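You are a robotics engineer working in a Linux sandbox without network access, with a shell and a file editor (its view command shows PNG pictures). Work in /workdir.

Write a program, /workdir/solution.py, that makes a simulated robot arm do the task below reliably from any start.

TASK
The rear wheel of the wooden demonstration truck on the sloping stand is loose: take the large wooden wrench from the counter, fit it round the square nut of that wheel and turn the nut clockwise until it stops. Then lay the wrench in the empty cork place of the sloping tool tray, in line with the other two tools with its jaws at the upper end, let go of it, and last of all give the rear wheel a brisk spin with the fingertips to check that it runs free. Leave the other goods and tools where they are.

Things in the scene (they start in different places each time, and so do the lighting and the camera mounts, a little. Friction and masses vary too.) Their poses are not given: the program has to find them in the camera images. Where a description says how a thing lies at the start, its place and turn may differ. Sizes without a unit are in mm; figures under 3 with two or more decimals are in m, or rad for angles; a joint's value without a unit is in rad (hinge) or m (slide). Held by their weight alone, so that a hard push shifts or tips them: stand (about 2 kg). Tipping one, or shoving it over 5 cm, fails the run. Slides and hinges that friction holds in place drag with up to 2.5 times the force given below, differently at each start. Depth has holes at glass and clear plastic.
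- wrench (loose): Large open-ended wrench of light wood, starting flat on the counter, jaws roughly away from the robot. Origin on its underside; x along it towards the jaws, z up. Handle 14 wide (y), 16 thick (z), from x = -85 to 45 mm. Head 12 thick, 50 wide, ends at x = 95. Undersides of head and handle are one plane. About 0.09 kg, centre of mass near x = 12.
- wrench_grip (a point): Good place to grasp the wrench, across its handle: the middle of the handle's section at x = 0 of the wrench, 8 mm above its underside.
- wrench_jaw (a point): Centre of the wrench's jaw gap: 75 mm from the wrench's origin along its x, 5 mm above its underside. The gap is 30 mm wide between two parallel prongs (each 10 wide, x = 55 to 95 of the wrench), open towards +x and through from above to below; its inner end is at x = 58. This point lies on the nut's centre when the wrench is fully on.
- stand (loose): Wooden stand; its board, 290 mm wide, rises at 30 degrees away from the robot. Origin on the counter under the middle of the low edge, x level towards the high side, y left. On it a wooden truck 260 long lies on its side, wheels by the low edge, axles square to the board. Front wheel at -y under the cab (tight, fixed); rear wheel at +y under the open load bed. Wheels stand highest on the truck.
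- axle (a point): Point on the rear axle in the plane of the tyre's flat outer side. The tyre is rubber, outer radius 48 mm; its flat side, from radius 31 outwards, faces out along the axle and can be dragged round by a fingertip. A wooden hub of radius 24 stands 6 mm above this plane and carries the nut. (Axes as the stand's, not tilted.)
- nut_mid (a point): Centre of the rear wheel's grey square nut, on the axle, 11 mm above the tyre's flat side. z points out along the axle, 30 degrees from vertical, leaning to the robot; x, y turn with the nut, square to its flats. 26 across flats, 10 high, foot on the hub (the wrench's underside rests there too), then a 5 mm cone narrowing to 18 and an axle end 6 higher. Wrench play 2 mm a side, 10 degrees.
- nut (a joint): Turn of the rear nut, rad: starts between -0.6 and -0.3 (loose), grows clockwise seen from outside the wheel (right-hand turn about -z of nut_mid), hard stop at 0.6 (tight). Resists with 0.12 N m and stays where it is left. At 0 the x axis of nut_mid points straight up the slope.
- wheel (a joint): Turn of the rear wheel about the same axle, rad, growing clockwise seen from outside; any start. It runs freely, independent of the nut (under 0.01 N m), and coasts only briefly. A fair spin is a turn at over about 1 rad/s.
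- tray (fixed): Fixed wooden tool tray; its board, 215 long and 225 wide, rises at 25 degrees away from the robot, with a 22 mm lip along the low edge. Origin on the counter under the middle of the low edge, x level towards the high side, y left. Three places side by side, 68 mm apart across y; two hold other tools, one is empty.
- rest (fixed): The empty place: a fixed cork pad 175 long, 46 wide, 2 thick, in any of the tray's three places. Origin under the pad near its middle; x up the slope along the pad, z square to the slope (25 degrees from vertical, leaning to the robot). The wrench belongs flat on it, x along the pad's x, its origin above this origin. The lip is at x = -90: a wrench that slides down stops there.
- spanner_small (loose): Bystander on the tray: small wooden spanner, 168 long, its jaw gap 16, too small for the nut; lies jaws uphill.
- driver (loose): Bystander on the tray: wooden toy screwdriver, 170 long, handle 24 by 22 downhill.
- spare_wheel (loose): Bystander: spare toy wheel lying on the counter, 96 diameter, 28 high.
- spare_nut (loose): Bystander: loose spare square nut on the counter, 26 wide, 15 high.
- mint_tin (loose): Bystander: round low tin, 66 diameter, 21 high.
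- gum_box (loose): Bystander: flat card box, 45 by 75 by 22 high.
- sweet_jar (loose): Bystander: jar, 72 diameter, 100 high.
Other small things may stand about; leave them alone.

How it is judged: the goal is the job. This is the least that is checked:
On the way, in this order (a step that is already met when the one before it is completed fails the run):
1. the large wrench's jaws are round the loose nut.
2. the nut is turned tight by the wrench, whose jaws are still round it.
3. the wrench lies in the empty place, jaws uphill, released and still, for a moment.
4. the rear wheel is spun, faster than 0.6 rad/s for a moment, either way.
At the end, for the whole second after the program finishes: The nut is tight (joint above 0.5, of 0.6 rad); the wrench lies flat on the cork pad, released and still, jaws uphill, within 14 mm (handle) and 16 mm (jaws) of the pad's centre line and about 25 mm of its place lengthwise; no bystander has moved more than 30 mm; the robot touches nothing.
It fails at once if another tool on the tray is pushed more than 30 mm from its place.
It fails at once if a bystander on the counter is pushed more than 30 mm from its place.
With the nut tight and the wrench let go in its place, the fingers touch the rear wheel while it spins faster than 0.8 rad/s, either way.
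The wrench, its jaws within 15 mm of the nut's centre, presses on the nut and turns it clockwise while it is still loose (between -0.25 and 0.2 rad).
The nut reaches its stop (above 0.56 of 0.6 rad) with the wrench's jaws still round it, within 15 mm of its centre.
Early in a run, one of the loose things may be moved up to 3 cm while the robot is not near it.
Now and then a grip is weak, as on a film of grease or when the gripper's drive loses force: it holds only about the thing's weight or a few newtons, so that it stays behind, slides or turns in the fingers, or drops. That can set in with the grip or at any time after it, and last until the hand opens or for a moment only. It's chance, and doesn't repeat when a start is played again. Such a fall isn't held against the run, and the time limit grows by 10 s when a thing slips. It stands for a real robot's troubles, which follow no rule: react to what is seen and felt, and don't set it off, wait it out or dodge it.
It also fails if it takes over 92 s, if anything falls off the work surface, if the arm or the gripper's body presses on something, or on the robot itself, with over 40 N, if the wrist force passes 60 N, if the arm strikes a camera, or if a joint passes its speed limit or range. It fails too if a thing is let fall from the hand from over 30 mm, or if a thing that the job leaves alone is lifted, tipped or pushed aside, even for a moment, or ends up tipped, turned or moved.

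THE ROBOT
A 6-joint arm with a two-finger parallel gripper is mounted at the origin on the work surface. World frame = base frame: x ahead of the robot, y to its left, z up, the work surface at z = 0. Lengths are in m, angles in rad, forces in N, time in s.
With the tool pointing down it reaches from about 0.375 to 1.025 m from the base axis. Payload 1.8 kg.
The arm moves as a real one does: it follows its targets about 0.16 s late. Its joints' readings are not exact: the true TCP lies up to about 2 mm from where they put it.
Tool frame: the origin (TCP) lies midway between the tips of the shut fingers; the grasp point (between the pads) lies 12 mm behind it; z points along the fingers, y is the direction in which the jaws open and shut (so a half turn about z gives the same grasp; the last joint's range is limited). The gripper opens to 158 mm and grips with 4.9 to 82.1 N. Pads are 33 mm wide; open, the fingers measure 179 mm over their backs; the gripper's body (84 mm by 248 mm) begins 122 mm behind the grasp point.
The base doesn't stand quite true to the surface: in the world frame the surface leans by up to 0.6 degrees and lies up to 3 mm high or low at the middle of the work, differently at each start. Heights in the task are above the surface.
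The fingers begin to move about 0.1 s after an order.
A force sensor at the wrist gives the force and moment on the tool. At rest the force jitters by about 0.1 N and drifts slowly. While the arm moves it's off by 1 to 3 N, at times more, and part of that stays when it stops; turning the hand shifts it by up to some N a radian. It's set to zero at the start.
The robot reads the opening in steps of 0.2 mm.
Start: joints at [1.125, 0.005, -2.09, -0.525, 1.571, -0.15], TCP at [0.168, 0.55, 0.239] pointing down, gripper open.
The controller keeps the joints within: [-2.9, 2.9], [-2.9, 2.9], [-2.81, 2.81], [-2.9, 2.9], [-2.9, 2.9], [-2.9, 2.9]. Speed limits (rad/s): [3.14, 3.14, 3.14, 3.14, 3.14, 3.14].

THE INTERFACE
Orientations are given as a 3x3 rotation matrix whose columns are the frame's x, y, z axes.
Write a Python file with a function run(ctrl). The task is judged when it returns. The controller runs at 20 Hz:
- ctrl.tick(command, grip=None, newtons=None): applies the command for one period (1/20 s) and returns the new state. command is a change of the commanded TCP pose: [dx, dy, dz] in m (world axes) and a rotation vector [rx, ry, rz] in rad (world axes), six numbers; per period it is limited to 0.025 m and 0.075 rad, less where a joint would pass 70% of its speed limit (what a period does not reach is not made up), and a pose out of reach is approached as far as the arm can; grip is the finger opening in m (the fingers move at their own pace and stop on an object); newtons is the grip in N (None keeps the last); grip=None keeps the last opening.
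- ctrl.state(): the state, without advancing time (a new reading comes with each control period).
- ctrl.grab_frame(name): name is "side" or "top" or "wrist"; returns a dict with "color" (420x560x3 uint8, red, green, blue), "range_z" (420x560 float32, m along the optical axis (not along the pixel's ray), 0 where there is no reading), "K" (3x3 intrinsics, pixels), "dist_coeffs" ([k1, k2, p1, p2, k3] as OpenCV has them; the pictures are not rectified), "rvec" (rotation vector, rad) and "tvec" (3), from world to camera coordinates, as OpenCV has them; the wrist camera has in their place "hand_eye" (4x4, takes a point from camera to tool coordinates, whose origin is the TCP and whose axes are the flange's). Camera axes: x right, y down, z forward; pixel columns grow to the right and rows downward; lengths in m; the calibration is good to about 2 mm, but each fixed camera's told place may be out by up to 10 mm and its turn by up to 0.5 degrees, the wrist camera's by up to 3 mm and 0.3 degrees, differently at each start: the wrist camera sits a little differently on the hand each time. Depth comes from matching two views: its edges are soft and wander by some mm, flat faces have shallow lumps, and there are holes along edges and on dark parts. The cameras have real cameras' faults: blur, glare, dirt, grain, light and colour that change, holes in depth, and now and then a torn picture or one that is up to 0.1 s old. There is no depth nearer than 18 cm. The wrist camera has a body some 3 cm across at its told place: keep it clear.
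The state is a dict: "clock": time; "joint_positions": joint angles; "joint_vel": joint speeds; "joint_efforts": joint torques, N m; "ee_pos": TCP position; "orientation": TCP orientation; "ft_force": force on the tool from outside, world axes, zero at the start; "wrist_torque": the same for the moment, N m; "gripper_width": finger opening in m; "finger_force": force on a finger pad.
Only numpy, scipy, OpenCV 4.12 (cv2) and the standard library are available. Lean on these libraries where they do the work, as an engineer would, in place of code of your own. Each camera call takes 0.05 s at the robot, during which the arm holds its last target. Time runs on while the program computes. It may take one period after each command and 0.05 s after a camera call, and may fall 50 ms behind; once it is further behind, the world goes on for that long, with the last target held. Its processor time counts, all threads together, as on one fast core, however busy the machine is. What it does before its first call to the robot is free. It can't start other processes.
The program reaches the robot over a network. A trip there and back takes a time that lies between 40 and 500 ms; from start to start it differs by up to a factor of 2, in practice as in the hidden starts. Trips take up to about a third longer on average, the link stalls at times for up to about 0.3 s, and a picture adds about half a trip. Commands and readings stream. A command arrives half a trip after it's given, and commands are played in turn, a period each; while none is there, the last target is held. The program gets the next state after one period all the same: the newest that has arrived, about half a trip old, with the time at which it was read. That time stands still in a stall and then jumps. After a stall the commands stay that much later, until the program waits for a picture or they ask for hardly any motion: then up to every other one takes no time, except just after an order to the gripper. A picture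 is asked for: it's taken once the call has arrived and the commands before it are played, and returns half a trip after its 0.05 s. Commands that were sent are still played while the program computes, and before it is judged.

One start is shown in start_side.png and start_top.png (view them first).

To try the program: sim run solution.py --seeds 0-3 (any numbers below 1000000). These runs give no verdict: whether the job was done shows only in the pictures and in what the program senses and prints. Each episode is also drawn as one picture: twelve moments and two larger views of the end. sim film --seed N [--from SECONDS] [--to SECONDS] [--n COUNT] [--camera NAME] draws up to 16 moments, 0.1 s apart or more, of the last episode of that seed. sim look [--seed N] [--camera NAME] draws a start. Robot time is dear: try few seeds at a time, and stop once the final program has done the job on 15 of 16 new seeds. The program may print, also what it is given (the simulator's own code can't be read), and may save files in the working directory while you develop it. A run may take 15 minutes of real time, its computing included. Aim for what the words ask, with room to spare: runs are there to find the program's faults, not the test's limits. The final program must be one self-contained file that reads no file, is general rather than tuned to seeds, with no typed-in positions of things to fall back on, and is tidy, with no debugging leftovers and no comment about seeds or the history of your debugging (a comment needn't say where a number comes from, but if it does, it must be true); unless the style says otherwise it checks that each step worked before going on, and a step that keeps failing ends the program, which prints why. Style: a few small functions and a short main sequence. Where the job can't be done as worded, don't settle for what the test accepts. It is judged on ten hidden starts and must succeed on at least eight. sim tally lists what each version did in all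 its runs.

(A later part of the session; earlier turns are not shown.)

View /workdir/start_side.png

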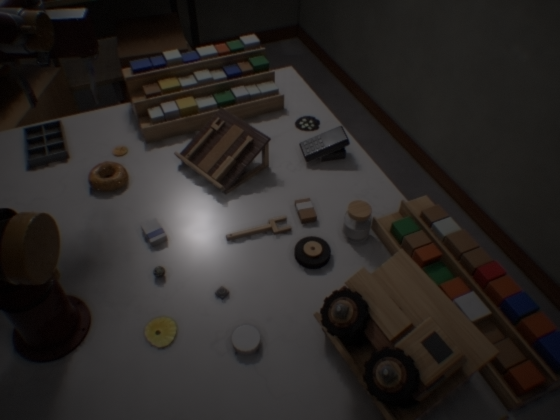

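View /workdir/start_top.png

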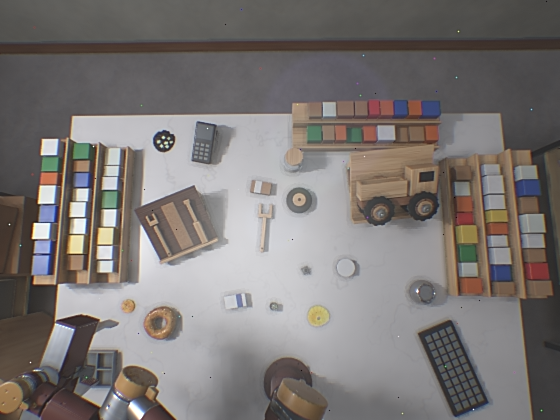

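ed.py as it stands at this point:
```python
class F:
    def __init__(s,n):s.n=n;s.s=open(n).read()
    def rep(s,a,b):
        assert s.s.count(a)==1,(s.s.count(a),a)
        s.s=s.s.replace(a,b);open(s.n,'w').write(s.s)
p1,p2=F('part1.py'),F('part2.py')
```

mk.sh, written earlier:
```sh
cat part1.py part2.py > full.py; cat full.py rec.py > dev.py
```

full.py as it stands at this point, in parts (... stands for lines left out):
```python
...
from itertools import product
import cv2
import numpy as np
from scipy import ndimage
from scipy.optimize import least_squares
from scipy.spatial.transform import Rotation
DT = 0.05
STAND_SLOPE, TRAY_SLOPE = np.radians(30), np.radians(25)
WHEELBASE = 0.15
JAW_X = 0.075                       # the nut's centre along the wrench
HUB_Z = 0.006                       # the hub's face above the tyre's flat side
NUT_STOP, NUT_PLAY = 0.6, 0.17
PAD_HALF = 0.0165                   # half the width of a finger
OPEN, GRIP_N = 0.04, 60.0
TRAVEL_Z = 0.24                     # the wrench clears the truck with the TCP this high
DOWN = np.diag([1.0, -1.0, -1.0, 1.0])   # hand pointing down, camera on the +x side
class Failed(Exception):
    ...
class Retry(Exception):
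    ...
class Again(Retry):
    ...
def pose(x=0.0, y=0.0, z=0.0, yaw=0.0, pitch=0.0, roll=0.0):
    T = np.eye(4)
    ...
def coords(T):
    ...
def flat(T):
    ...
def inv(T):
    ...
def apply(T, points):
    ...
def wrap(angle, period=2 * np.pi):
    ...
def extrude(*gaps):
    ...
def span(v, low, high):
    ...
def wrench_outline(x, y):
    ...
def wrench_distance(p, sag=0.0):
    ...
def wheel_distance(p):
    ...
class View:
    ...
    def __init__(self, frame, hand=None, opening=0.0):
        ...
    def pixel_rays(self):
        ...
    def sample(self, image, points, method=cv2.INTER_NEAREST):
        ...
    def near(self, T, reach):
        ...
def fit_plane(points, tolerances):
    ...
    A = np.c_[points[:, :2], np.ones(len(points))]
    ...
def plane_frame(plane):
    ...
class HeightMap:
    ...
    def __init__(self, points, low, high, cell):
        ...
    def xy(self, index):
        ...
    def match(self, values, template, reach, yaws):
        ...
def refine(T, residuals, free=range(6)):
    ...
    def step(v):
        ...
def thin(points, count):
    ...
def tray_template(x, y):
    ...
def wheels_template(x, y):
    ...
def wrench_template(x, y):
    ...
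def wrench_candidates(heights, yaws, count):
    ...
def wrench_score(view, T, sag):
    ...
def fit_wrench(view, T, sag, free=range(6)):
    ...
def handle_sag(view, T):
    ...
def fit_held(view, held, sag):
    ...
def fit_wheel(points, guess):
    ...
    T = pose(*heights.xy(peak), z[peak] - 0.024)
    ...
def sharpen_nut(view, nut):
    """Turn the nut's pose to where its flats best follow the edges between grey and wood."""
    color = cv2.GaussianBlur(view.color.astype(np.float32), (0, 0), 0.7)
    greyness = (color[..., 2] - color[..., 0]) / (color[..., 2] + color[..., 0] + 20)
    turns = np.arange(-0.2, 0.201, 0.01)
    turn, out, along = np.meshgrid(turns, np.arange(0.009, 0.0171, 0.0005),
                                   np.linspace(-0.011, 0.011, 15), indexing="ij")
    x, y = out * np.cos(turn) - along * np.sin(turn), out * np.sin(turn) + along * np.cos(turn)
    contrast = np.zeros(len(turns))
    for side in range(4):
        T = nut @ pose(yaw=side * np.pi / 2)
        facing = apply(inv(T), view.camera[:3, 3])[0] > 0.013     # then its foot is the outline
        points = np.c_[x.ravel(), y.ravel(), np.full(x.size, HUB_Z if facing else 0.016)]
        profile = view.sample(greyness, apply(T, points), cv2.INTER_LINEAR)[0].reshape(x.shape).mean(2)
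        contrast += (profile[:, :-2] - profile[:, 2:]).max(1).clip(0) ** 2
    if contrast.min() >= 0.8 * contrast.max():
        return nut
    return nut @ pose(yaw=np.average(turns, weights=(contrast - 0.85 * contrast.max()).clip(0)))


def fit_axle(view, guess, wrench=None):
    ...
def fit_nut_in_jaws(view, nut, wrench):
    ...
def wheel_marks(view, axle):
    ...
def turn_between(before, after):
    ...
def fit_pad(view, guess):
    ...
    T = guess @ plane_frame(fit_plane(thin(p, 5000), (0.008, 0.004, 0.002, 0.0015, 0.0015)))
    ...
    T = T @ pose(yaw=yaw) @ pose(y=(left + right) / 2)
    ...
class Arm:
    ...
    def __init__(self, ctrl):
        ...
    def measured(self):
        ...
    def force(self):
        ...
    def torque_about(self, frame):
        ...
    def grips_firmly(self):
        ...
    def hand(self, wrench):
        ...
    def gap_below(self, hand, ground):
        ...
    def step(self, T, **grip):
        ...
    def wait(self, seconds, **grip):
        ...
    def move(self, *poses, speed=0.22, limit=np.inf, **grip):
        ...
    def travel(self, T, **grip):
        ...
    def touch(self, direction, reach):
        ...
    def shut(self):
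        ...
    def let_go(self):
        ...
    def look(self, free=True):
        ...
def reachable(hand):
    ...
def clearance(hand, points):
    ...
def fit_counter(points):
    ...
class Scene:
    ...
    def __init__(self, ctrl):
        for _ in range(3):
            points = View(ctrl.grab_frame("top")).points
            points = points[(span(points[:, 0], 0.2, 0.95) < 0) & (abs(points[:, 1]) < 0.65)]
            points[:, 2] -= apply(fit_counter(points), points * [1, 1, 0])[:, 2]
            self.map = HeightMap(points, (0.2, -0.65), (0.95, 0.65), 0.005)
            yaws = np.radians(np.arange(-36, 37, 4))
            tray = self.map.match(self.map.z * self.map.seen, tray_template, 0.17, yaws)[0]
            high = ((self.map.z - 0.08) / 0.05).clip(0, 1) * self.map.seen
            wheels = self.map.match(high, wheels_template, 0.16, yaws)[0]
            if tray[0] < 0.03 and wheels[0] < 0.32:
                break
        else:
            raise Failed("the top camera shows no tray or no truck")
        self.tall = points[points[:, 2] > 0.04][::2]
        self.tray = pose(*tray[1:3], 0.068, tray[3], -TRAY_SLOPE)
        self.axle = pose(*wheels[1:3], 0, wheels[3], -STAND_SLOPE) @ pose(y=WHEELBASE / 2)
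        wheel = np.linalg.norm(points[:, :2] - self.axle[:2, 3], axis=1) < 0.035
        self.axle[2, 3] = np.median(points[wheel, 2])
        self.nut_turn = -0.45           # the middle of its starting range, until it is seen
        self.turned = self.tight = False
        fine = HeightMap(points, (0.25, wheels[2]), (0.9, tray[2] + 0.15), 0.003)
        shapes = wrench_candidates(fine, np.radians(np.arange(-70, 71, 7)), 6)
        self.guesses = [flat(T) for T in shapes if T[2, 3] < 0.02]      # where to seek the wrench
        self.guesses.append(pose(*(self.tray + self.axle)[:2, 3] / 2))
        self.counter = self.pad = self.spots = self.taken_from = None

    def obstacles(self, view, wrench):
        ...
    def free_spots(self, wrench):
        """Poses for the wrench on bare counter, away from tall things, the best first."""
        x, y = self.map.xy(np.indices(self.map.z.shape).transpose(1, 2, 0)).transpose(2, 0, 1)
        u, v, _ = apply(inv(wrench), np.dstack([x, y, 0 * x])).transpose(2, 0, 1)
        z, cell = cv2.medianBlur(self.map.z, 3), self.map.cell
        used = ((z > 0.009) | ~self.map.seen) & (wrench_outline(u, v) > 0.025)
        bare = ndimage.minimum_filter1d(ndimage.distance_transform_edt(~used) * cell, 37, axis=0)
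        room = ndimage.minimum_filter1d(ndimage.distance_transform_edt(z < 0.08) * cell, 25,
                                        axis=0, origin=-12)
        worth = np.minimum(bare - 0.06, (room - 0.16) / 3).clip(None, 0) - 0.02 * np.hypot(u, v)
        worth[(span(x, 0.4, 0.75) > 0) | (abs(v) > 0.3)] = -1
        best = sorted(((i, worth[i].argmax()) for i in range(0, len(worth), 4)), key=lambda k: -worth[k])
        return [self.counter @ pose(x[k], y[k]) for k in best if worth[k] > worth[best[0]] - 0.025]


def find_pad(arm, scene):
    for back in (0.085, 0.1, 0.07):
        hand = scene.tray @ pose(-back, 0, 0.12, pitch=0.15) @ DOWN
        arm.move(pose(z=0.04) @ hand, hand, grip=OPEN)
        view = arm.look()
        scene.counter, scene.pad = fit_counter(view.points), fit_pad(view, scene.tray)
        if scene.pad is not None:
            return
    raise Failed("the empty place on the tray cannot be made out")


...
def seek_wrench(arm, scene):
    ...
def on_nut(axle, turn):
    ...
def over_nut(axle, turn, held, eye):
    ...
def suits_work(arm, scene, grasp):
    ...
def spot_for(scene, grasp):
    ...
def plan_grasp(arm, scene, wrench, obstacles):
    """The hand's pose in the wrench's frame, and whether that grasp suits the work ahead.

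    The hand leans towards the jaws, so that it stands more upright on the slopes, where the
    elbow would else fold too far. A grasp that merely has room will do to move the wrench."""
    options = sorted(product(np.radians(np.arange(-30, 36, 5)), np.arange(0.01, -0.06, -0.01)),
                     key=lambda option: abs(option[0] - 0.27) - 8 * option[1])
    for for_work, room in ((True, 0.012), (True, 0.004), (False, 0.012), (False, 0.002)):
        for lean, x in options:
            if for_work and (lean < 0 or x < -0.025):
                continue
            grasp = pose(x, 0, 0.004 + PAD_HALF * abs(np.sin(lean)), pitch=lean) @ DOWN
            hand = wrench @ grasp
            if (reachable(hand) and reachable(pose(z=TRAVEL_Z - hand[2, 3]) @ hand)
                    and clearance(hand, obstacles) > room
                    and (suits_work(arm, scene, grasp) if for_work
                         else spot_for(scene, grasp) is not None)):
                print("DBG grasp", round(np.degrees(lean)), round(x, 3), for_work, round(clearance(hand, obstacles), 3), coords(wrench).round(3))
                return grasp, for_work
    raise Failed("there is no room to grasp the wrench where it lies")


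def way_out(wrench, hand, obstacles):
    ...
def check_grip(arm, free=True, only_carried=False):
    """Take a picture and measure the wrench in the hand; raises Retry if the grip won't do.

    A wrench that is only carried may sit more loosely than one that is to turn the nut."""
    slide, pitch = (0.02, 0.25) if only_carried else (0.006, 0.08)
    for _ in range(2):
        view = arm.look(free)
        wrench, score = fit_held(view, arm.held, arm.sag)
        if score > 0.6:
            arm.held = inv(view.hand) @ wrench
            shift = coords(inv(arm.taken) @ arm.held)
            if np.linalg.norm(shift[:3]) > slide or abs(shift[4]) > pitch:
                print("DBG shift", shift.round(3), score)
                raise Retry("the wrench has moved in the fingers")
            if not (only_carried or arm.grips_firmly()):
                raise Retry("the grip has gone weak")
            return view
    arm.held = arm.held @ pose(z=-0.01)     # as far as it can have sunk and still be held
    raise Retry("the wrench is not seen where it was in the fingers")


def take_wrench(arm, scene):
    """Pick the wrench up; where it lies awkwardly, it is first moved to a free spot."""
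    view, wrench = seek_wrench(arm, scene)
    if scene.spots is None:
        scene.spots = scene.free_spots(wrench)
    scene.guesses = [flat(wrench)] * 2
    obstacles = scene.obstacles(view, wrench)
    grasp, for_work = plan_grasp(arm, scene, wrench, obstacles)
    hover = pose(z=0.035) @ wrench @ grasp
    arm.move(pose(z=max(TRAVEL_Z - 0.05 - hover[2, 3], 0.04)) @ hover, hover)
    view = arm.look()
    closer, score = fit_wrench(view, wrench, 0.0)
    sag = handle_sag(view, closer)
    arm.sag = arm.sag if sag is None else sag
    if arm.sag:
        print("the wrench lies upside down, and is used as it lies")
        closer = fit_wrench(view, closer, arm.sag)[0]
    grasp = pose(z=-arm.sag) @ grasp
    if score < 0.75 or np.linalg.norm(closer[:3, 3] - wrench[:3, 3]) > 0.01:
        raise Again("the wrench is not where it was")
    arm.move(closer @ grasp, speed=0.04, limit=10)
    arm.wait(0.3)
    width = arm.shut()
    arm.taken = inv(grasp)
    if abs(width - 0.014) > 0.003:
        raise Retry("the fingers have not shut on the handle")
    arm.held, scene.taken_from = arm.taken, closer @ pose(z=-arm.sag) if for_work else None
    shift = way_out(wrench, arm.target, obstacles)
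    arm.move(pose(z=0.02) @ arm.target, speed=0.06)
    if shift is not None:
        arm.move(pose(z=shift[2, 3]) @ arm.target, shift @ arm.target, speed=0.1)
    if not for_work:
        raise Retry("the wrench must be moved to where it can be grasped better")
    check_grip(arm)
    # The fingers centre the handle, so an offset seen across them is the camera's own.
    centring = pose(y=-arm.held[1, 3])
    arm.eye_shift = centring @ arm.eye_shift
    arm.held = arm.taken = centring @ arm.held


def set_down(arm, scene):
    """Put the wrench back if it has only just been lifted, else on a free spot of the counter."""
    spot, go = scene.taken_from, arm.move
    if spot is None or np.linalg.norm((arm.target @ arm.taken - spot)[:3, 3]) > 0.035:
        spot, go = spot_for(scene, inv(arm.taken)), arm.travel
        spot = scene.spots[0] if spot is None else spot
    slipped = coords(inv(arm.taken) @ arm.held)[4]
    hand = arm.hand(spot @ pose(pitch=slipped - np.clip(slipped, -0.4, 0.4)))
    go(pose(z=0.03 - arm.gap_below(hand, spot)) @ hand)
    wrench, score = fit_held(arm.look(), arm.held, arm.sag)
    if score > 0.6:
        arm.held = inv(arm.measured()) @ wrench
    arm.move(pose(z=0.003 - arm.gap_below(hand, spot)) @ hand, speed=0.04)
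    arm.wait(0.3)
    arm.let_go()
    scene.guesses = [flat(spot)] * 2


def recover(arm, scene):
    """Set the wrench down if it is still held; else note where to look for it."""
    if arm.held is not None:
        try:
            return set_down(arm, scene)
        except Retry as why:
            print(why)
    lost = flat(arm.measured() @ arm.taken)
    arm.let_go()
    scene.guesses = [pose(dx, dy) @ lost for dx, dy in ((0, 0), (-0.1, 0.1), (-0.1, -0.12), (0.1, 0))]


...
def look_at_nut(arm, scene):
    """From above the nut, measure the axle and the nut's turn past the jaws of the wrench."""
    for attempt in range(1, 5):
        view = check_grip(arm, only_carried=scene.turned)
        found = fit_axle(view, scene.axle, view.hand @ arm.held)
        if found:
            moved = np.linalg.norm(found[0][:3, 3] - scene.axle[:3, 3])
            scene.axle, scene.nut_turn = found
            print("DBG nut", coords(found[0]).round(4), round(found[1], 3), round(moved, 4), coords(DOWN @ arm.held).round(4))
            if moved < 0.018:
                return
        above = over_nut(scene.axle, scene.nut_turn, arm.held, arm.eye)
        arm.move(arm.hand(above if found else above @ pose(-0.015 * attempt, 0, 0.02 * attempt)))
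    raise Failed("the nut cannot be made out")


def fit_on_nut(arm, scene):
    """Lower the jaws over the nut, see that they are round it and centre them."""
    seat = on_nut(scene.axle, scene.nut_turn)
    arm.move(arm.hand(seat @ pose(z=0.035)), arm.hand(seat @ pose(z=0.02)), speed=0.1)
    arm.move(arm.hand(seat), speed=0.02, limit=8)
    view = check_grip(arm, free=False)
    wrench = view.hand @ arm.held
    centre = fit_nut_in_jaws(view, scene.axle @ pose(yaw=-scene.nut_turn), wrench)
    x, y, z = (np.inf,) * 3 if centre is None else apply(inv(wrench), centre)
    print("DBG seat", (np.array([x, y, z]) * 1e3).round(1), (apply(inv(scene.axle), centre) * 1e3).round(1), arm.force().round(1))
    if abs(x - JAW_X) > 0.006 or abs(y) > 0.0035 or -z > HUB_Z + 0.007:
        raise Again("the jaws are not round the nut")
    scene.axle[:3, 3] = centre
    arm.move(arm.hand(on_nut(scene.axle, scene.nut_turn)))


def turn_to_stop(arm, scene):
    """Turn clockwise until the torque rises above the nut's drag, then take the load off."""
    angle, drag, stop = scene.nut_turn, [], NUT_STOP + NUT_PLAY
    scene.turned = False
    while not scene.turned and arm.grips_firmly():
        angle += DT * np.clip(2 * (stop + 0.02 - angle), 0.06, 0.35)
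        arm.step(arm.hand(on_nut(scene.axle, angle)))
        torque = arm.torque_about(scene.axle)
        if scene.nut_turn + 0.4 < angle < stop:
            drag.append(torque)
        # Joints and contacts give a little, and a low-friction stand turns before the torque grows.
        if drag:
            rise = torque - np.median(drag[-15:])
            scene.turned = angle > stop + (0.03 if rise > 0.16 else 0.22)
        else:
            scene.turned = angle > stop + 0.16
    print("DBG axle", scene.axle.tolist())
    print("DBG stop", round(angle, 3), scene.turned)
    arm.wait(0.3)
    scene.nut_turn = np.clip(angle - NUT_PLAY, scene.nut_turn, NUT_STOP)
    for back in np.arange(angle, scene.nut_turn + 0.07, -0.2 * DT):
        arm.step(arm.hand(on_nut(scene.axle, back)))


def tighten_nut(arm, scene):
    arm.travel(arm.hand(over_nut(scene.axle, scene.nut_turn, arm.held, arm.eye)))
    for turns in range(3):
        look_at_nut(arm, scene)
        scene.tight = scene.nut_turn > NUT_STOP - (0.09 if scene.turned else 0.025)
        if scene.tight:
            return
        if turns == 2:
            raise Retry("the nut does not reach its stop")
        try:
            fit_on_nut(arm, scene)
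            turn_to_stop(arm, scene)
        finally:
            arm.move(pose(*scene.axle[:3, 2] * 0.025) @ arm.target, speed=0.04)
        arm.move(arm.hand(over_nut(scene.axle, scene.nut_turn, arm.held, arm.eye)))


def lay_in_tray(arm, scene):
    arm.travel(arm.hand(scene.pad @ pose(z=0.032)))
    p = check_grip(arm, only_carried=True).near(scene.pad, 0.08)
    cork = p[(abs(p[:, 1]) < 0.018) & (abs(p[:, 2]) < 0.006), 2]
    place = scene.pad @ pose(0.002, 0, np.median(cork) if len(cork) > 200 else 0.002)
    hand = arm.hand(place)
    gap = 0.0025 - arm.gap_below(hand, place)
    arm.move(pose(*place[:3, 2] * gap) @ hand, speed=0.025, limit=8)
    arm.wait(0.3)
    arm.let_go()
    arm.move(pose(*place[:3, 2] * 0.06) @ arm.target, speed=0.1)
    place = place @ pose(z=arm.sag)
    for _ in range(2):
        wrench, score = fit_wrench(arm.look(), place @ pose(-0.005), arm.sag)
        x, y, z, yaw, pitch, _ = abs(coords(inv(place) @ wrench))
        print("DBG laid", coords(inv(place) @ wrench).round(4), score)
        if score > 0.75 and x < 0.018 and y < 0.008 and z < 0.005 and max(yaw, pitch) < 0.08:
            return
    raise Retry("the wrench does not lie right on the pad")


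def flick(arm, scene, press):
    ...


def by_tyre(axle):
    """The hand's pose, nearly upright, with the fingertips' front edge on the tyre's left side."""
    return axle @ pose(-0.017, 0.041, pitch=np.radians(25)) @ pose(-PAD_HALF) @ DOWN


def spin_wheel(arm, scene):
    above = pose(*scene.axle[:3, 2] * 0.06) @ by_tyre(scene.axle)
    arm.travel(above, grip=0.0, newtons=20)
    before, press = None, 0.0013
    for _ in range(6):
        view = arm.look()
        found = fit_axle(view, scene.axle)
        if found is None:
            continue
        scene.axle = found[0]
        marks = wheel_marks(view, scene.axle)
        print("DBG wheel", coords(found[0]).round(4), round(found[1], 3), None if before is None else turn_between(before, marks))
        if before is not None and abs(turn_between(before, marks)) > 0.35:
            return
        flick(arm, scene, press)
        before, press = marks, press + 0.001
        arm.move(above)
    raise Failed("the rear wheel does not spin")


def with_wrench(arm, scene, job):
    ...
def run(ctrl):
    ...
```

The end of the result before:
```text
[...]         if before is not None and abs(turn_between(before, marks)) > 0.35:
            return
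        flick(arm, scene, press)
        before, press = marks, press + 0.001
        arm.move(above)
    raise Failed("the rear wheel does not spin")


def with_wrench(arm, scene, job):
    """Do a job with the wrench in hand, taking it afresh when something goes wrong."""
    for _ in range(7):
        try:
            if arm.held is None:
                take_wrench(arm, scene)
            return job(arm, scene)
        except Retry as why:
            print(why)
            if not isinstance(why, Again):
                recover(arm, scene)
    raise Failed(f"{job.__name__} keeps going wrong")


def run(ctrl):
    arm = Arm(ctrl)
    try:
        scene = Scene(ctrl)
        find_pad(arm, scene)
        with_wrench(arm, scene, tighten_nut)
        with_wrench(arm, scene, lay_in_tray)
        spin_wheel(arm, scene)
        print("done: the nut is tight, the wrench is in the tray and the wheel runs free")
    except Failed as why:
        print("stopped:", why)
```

```bash
cd /workdir; python3 - <<'E'
from ed import *
p2.s=''.join(l for l in p2.s.splitlines(True) if 'print("DBG' not in l)
p2.s=p2.s.replace("scene.turned","scene.turned_home")
p2.rep("self.turned = self.tight = False","self.turned_home = False        # the wrench has been turned as far as it goes\n        self.tight = False              # and the nut has then been seen at its stop")
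a=p2.s.index('def take_wrench(');b=p2.s.index('def set_down(')
p2.rep(p2.s[a:b],'''def look_closely(arm, wrench):
    """The wrench's pose seen from just above, and its handle's sag."""
    view = arm.look()
    closer, score = fit_wrench(view, wrench, 0.0)
    if score < 0.75 or np.linalg.norm(closer[:3, 3] - wrench[:3, 3]) > 0.01:
        raise Again("the wrench is not where it was")
    sag = handle_sag(view, closer)
    sag = arm.sag if sag is None else sag
    if sag:
        print("the wrench lies upside down, and is used as it lies")
        closer = fit_wrench(view, closer, sag)[0] @ pose(z=-sag)
    return closer, sag


def take_wrench(arm, scene):
    """Pick the wrench up; where it lies awkwardly, it is first moved to a free spot."""
    view, wrench = seek_wrench(arm, scene)
    scene.guesses, obstacles = [flat(wrench)] * 2, scene.obstacles(view, wrench)
    scene.spots = scene.spots or scene.free_spots(wrench)
    grasp, for_work = plan_grasp(arm, scene, wrench, obstacles)
    hover = pose(z=0.035) @ wrench @ grasp
    arm.move(pose(z=max(TRAVEL_Z - 0.05 - hover[2, 3], 0.04)) @ hover, hover)
    wrench, arm.sag = look_closely(arm, wrench)
    arm.move(wrench @ grasp, speed=0.04, limit=10)
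    arm.wait(0.3)
    arm.taken = inv(grasp) @ pose(z=arm.sag)
    if abs(arm.shut() - 0.014) > 0.003:
        raise Retry("the fingers have not shut on the handle")
    arm.held, scene.taken_from = arm.taken, wrench if for_work else None
    shift = way_out(wrench, arm.target, obstacles)
    arm.move(pose(z=0.02) @ arm.target, speed=0.06)
    if shift is not None:
        arm.move(pose(z=shift[2, 3]) @ arm.target, shift @ arm.target, speed=0.1)
    if not for_work:
        raise Retry("the wrench must be moved to where it can be grasped better")
    check_grip(arm)
    # The fingers centre the handle, so an offset seen across them is the camera's own.
    centring = pose(y=-arm.held[1, 3])
    arm.eye_shift = centring @ arm.eye_shift
    arm.held = arm.taken = centring @ arm.held
    print("wrench taken")


''')
p2.rep('''"""The wrench's pose seen from just above, and its handle's sag."""''','''"""The pose of the face the wrench rests on, seen from just above, and its handle's sag."""''')
p2.rep('''    scene.guesses = [pose(dx, dy) @ lost for dx, dy in ((0, 0), (-0.1, 0.1), (-0.1, -0.12), (0.1, 0))]''','''    scene.guesses = [pose(*xy) @ lost for xy in ((0, 0), (-0.1, 0.1), (-0.1, -0.12), (0.1, 0))]''')
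p2.rep('''        if scene.tight:
            return
''','''        print(f"nut seen at {scene.nut_turn:.2f} rad")
        if scene.tight:
            return
''')
p2.rep('''    scene.axle[:3, 3] = centre
''','''    print(f"jaws round the nut, {1000 * abs(y):.1f} mm off its centre")
    scene.axle[:3, 3] = centre
''')
p2.rep('''        # Joints and contacts give a little, and a low-friction stand turns before the torque grows.
        if drag:
            rise = torque - np.median(drag[-15:])
            scene.turned_home = angle > stop + (0.03 if rise > 0.16 else 0.22)
        else:
            scene.turned_home = angle > stop + 0.16
    arm.wait(0.3)
''','''        rise = torque - np.median(drag[-15:]) if drag else 0.0
        # Contacts give, so the stop comes late; a slippery stand may turn before the torque rises.
        scene.turned_home = angle > stop + (0.03 if rise > 0.16 else 0.22 if drag else 0.16)
    print(f"wrench turned to {angle:.2f} rad, torque up by {rise:.2f} N m")
    arm.wait(0.3)
''')
p2.rep("    angle, drag, stop = scene.nut_turn, [], NUT_STOP + NUT_PLAY\n","    angle, stop, drag, rise = scene.nut_turn, NUT_STOP + NUT_PLAY, [], 0.0\n")
p2.rep('''max(yaw, pitch) < 0.08:
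''','''max(yaw, pitch) < 0.08:
            print(f"wrench on the pad, off by {1000 * x:.0f} mm along and {1000 * y:.0f} mm across")
''')
p2.rep('''> 0.35:
            return''','''> 0.35:
            print(f"wheel spun; nut seen at {found[1]:.2f} rad")
            return''')
p2.rep("def tighten_nut(arm, scene):\n",'def tighten_nut(arm, scene):\n    """Fit the wrench and turn, until the nut is seen at its stop."""\n')
p2.rep("def lay_in_tray(arm, scene):\n",'def lay_in_tray(arm, scene):\n    """Let the wrench go just above the cork, then see that it lies there."""\n')
p2.rep("def spin_wheel(arm, scene):\n",'def spin_wheel(arm, scene):\n    """Flick the wheel, a little harder each time, until its marks are seen to have moved."""\n')
p2.rep("def find_pad(arm, scene):\n",'def find_pad(arm, scene):\n    """Measure the tray\'s empty place, and the counter\'s plane, with the wrist camera."""\n')
p2.rep('''        best = sorted(((i, worth[i].argmax()) for i in range(0, len(worth), 4)), key=lambda k: -worth[k])
''','''        best = [(row, worth[row].argmax()) for row in range(0, len(worth), 4)]
        best.sort(key=lambda k: -worth[k])
''')
p1.rep('''        profile = view.sample(greyness, apply(T, points), cv2.INTER_LINEAR)[0].reshape(x.shape).mean(2)
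''','''        grey = view.sample(greyness, apply(T, points), cv2.INTER_LINEAR)[0]
        profile = grey.reshape(x.shape).mean(2)
''')
E
sh mk.sh; cp full.py solution.py; wc -l solution.py; awk 'length>101' solution.py; grep -n -i -e dbg -e seed solution.py; sim run solution.py --seeds 100-107 | grep -v -e printed -e drawn
```

```text
985 solution.py
    """Pose of the wheel near `guess`, with x square to a flat of its nut, and the share that fits."""
seed 100: ran (47.17 s, 1.16 s of it while the program computed)
  peaks (forces smoothed over 0.04 s; joint_speed as a share of its limit): {'wrist_N': 8.16, 'joint_speed': 0.34}
    wrench taken
    nut seen at -0.42 rad
    jaws round the nut, 1.1 mm off its centre
    wrench turned to 0.87 rad, torque up by 0.18 N m
    nut seen at 0.59 rad
    wrench on the pad, off by 6 mm along and 0 mm across
    wheel spun; nut seen at 0.59 rad
    done: the nut is tight, the wrench is in the tray and the wheel runs free
seed 101: ran (49.01 s, 1.08 s of it while the program computed)
  peaks (forces smoothed over 0.04 s; joint_speed as a share of its limit): {'wrist_N': 7.05, 'joint_speed': 0.32}
    wrench taken
    nut seen at -0.45 rad
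    jaws round the nut, 1.1 mm off its centre
    wrench turned to 0.87 rad, torque up by 0.16 N m
    nut seen at 0.60 rad
    wrench on the pad, off by 6 mm along and 1 mm across
    wheel spun; nut seen at 0.61 rad
    done: the nut is tight, the wrench is in the tray and the wheel runs free
seed 102: ran (44.81 s, 1.17 s of it while the program computed)
  peaks (forces smoothed over 0.04 s; joint_speed as a share of its limit): {'wrist_N': 10.1, 'joint_speed': 0.38}
    wrench taken
    nut seen at -0.40 rad
    jaws round the nut, 1.0 mm off its centre
    wrench turned to 0.89 rad, torque up by 0.17 N m
    nut seen at 0.59 rad
    wrench on the pad, off by 7 mm along and 1 mm across
    wheel spun; nut seen at 0.60 rad
    done: the nut is tight, the wrench is in the tray and the wheel runs free
seed 103: ran (54.72 s, 1.18 s of it while the program computed)
  peaks (forces smoothed over 0.04 s; joint_speed as a share of its limit): {'wrist_N': 7.23, 'joint_speed': 0.46}
    wrench taken
    nut seen at -0.56 rad
    jaws round the nut, 0.4 mm off its centre
    wrench turned to 0.88 rad, torque up by 0.21 N m
    nut seen at 0.62 rad
    wrench on the pad, off by 6 mm along and 0 mm across
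    wheel spun; nut seen at 0.61 rad
    done: the nut is tight, the wrench is in the tray and the wheel runs free
seed 104: ran (69.04 s, 1.26 s of it while the program computed)
  peaks (forces smoothed over 0.04 s; joint_speed as a share of its limit): {'wrist_N': 7.89, 'joint_speed': 0.35}
    the grip has gone weak
    wrench taken
    nut seen at -0.55 rad
    jaws round the nut, 1.0 mm off its centre
    wrench turned to 0.87 rad, torque up by 0.19 N m
    nut seen at 0.59 rad
    wrench on the pad, off by 6 mm along and 1 mm across
    wheel spun; nut seen at 0.57 rad
    done: the nut is tight, the wrench is in the tray and the wheel runs free
seed 105: ran (50.28 s, 1.07 s of it while the program computed)
  peaks (forces smoothed over 0.04 s; joint_speed as a share of its limit): {'wrist_N': 7.48, 'joint_speed': 0.37}
    wrench taken
    nut seen at -0.43 rad
    jaws round the nut, 0.4 mm off its centre
    wrench turned to 0.92 rad, torque up by 0.17 N m
    nut seen at 0.62 rad
    wrench on the pad, off by 6 mm along and 0 mm across
    wheel spun; nut seen at 0.62 rad
    done: the nut is tight, the wrench is in the tray and the wheel runs free
seed 106: ran (61.34 s, 1.14 s of it while the program computed)
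  peaks (forces smoothed over 0.04 s; joint_speed as a share of its limit): {'wrist_N': 6.71, 'joint_speed': 0.48}
    wrench taken
    nut seen at -0.49 rad
    jaws round the nut, 0.4 mm off its centre
    wrench turned to 0.90 rad, torque up by 0.19 N m
    nut seen at 0.59 rad
    wrench on the pad, off by 6 mm along and 0 mm across
    wheel spun; nut seen at 0.59 rad
    done: the nut is tight, the wrench is in the tray and the wheel runs free
seed 107: ran (49.97 s, 0.97 s of it while the program computed)
  peaks (forces smoothed over 0.04 s; joint_speed as a share of its limit): {'wrist_N': 7.53, 'joint_speed': 0.36}
    wrench taken
    nut seen at -0.52 rad
    jaws round the nut, 0.2 mm off its centre
    wrench turned to 0.91 rad, torque up by 0.18 N m
    nut seen at 0.57 rad
    wrench on the pad, off by 9 mm along and 0 mm across
    wheel spun; nut seen at 0.61 rad
    done: the nut is tight, the wrench is in the tray and the wheel runs free
8 run
```

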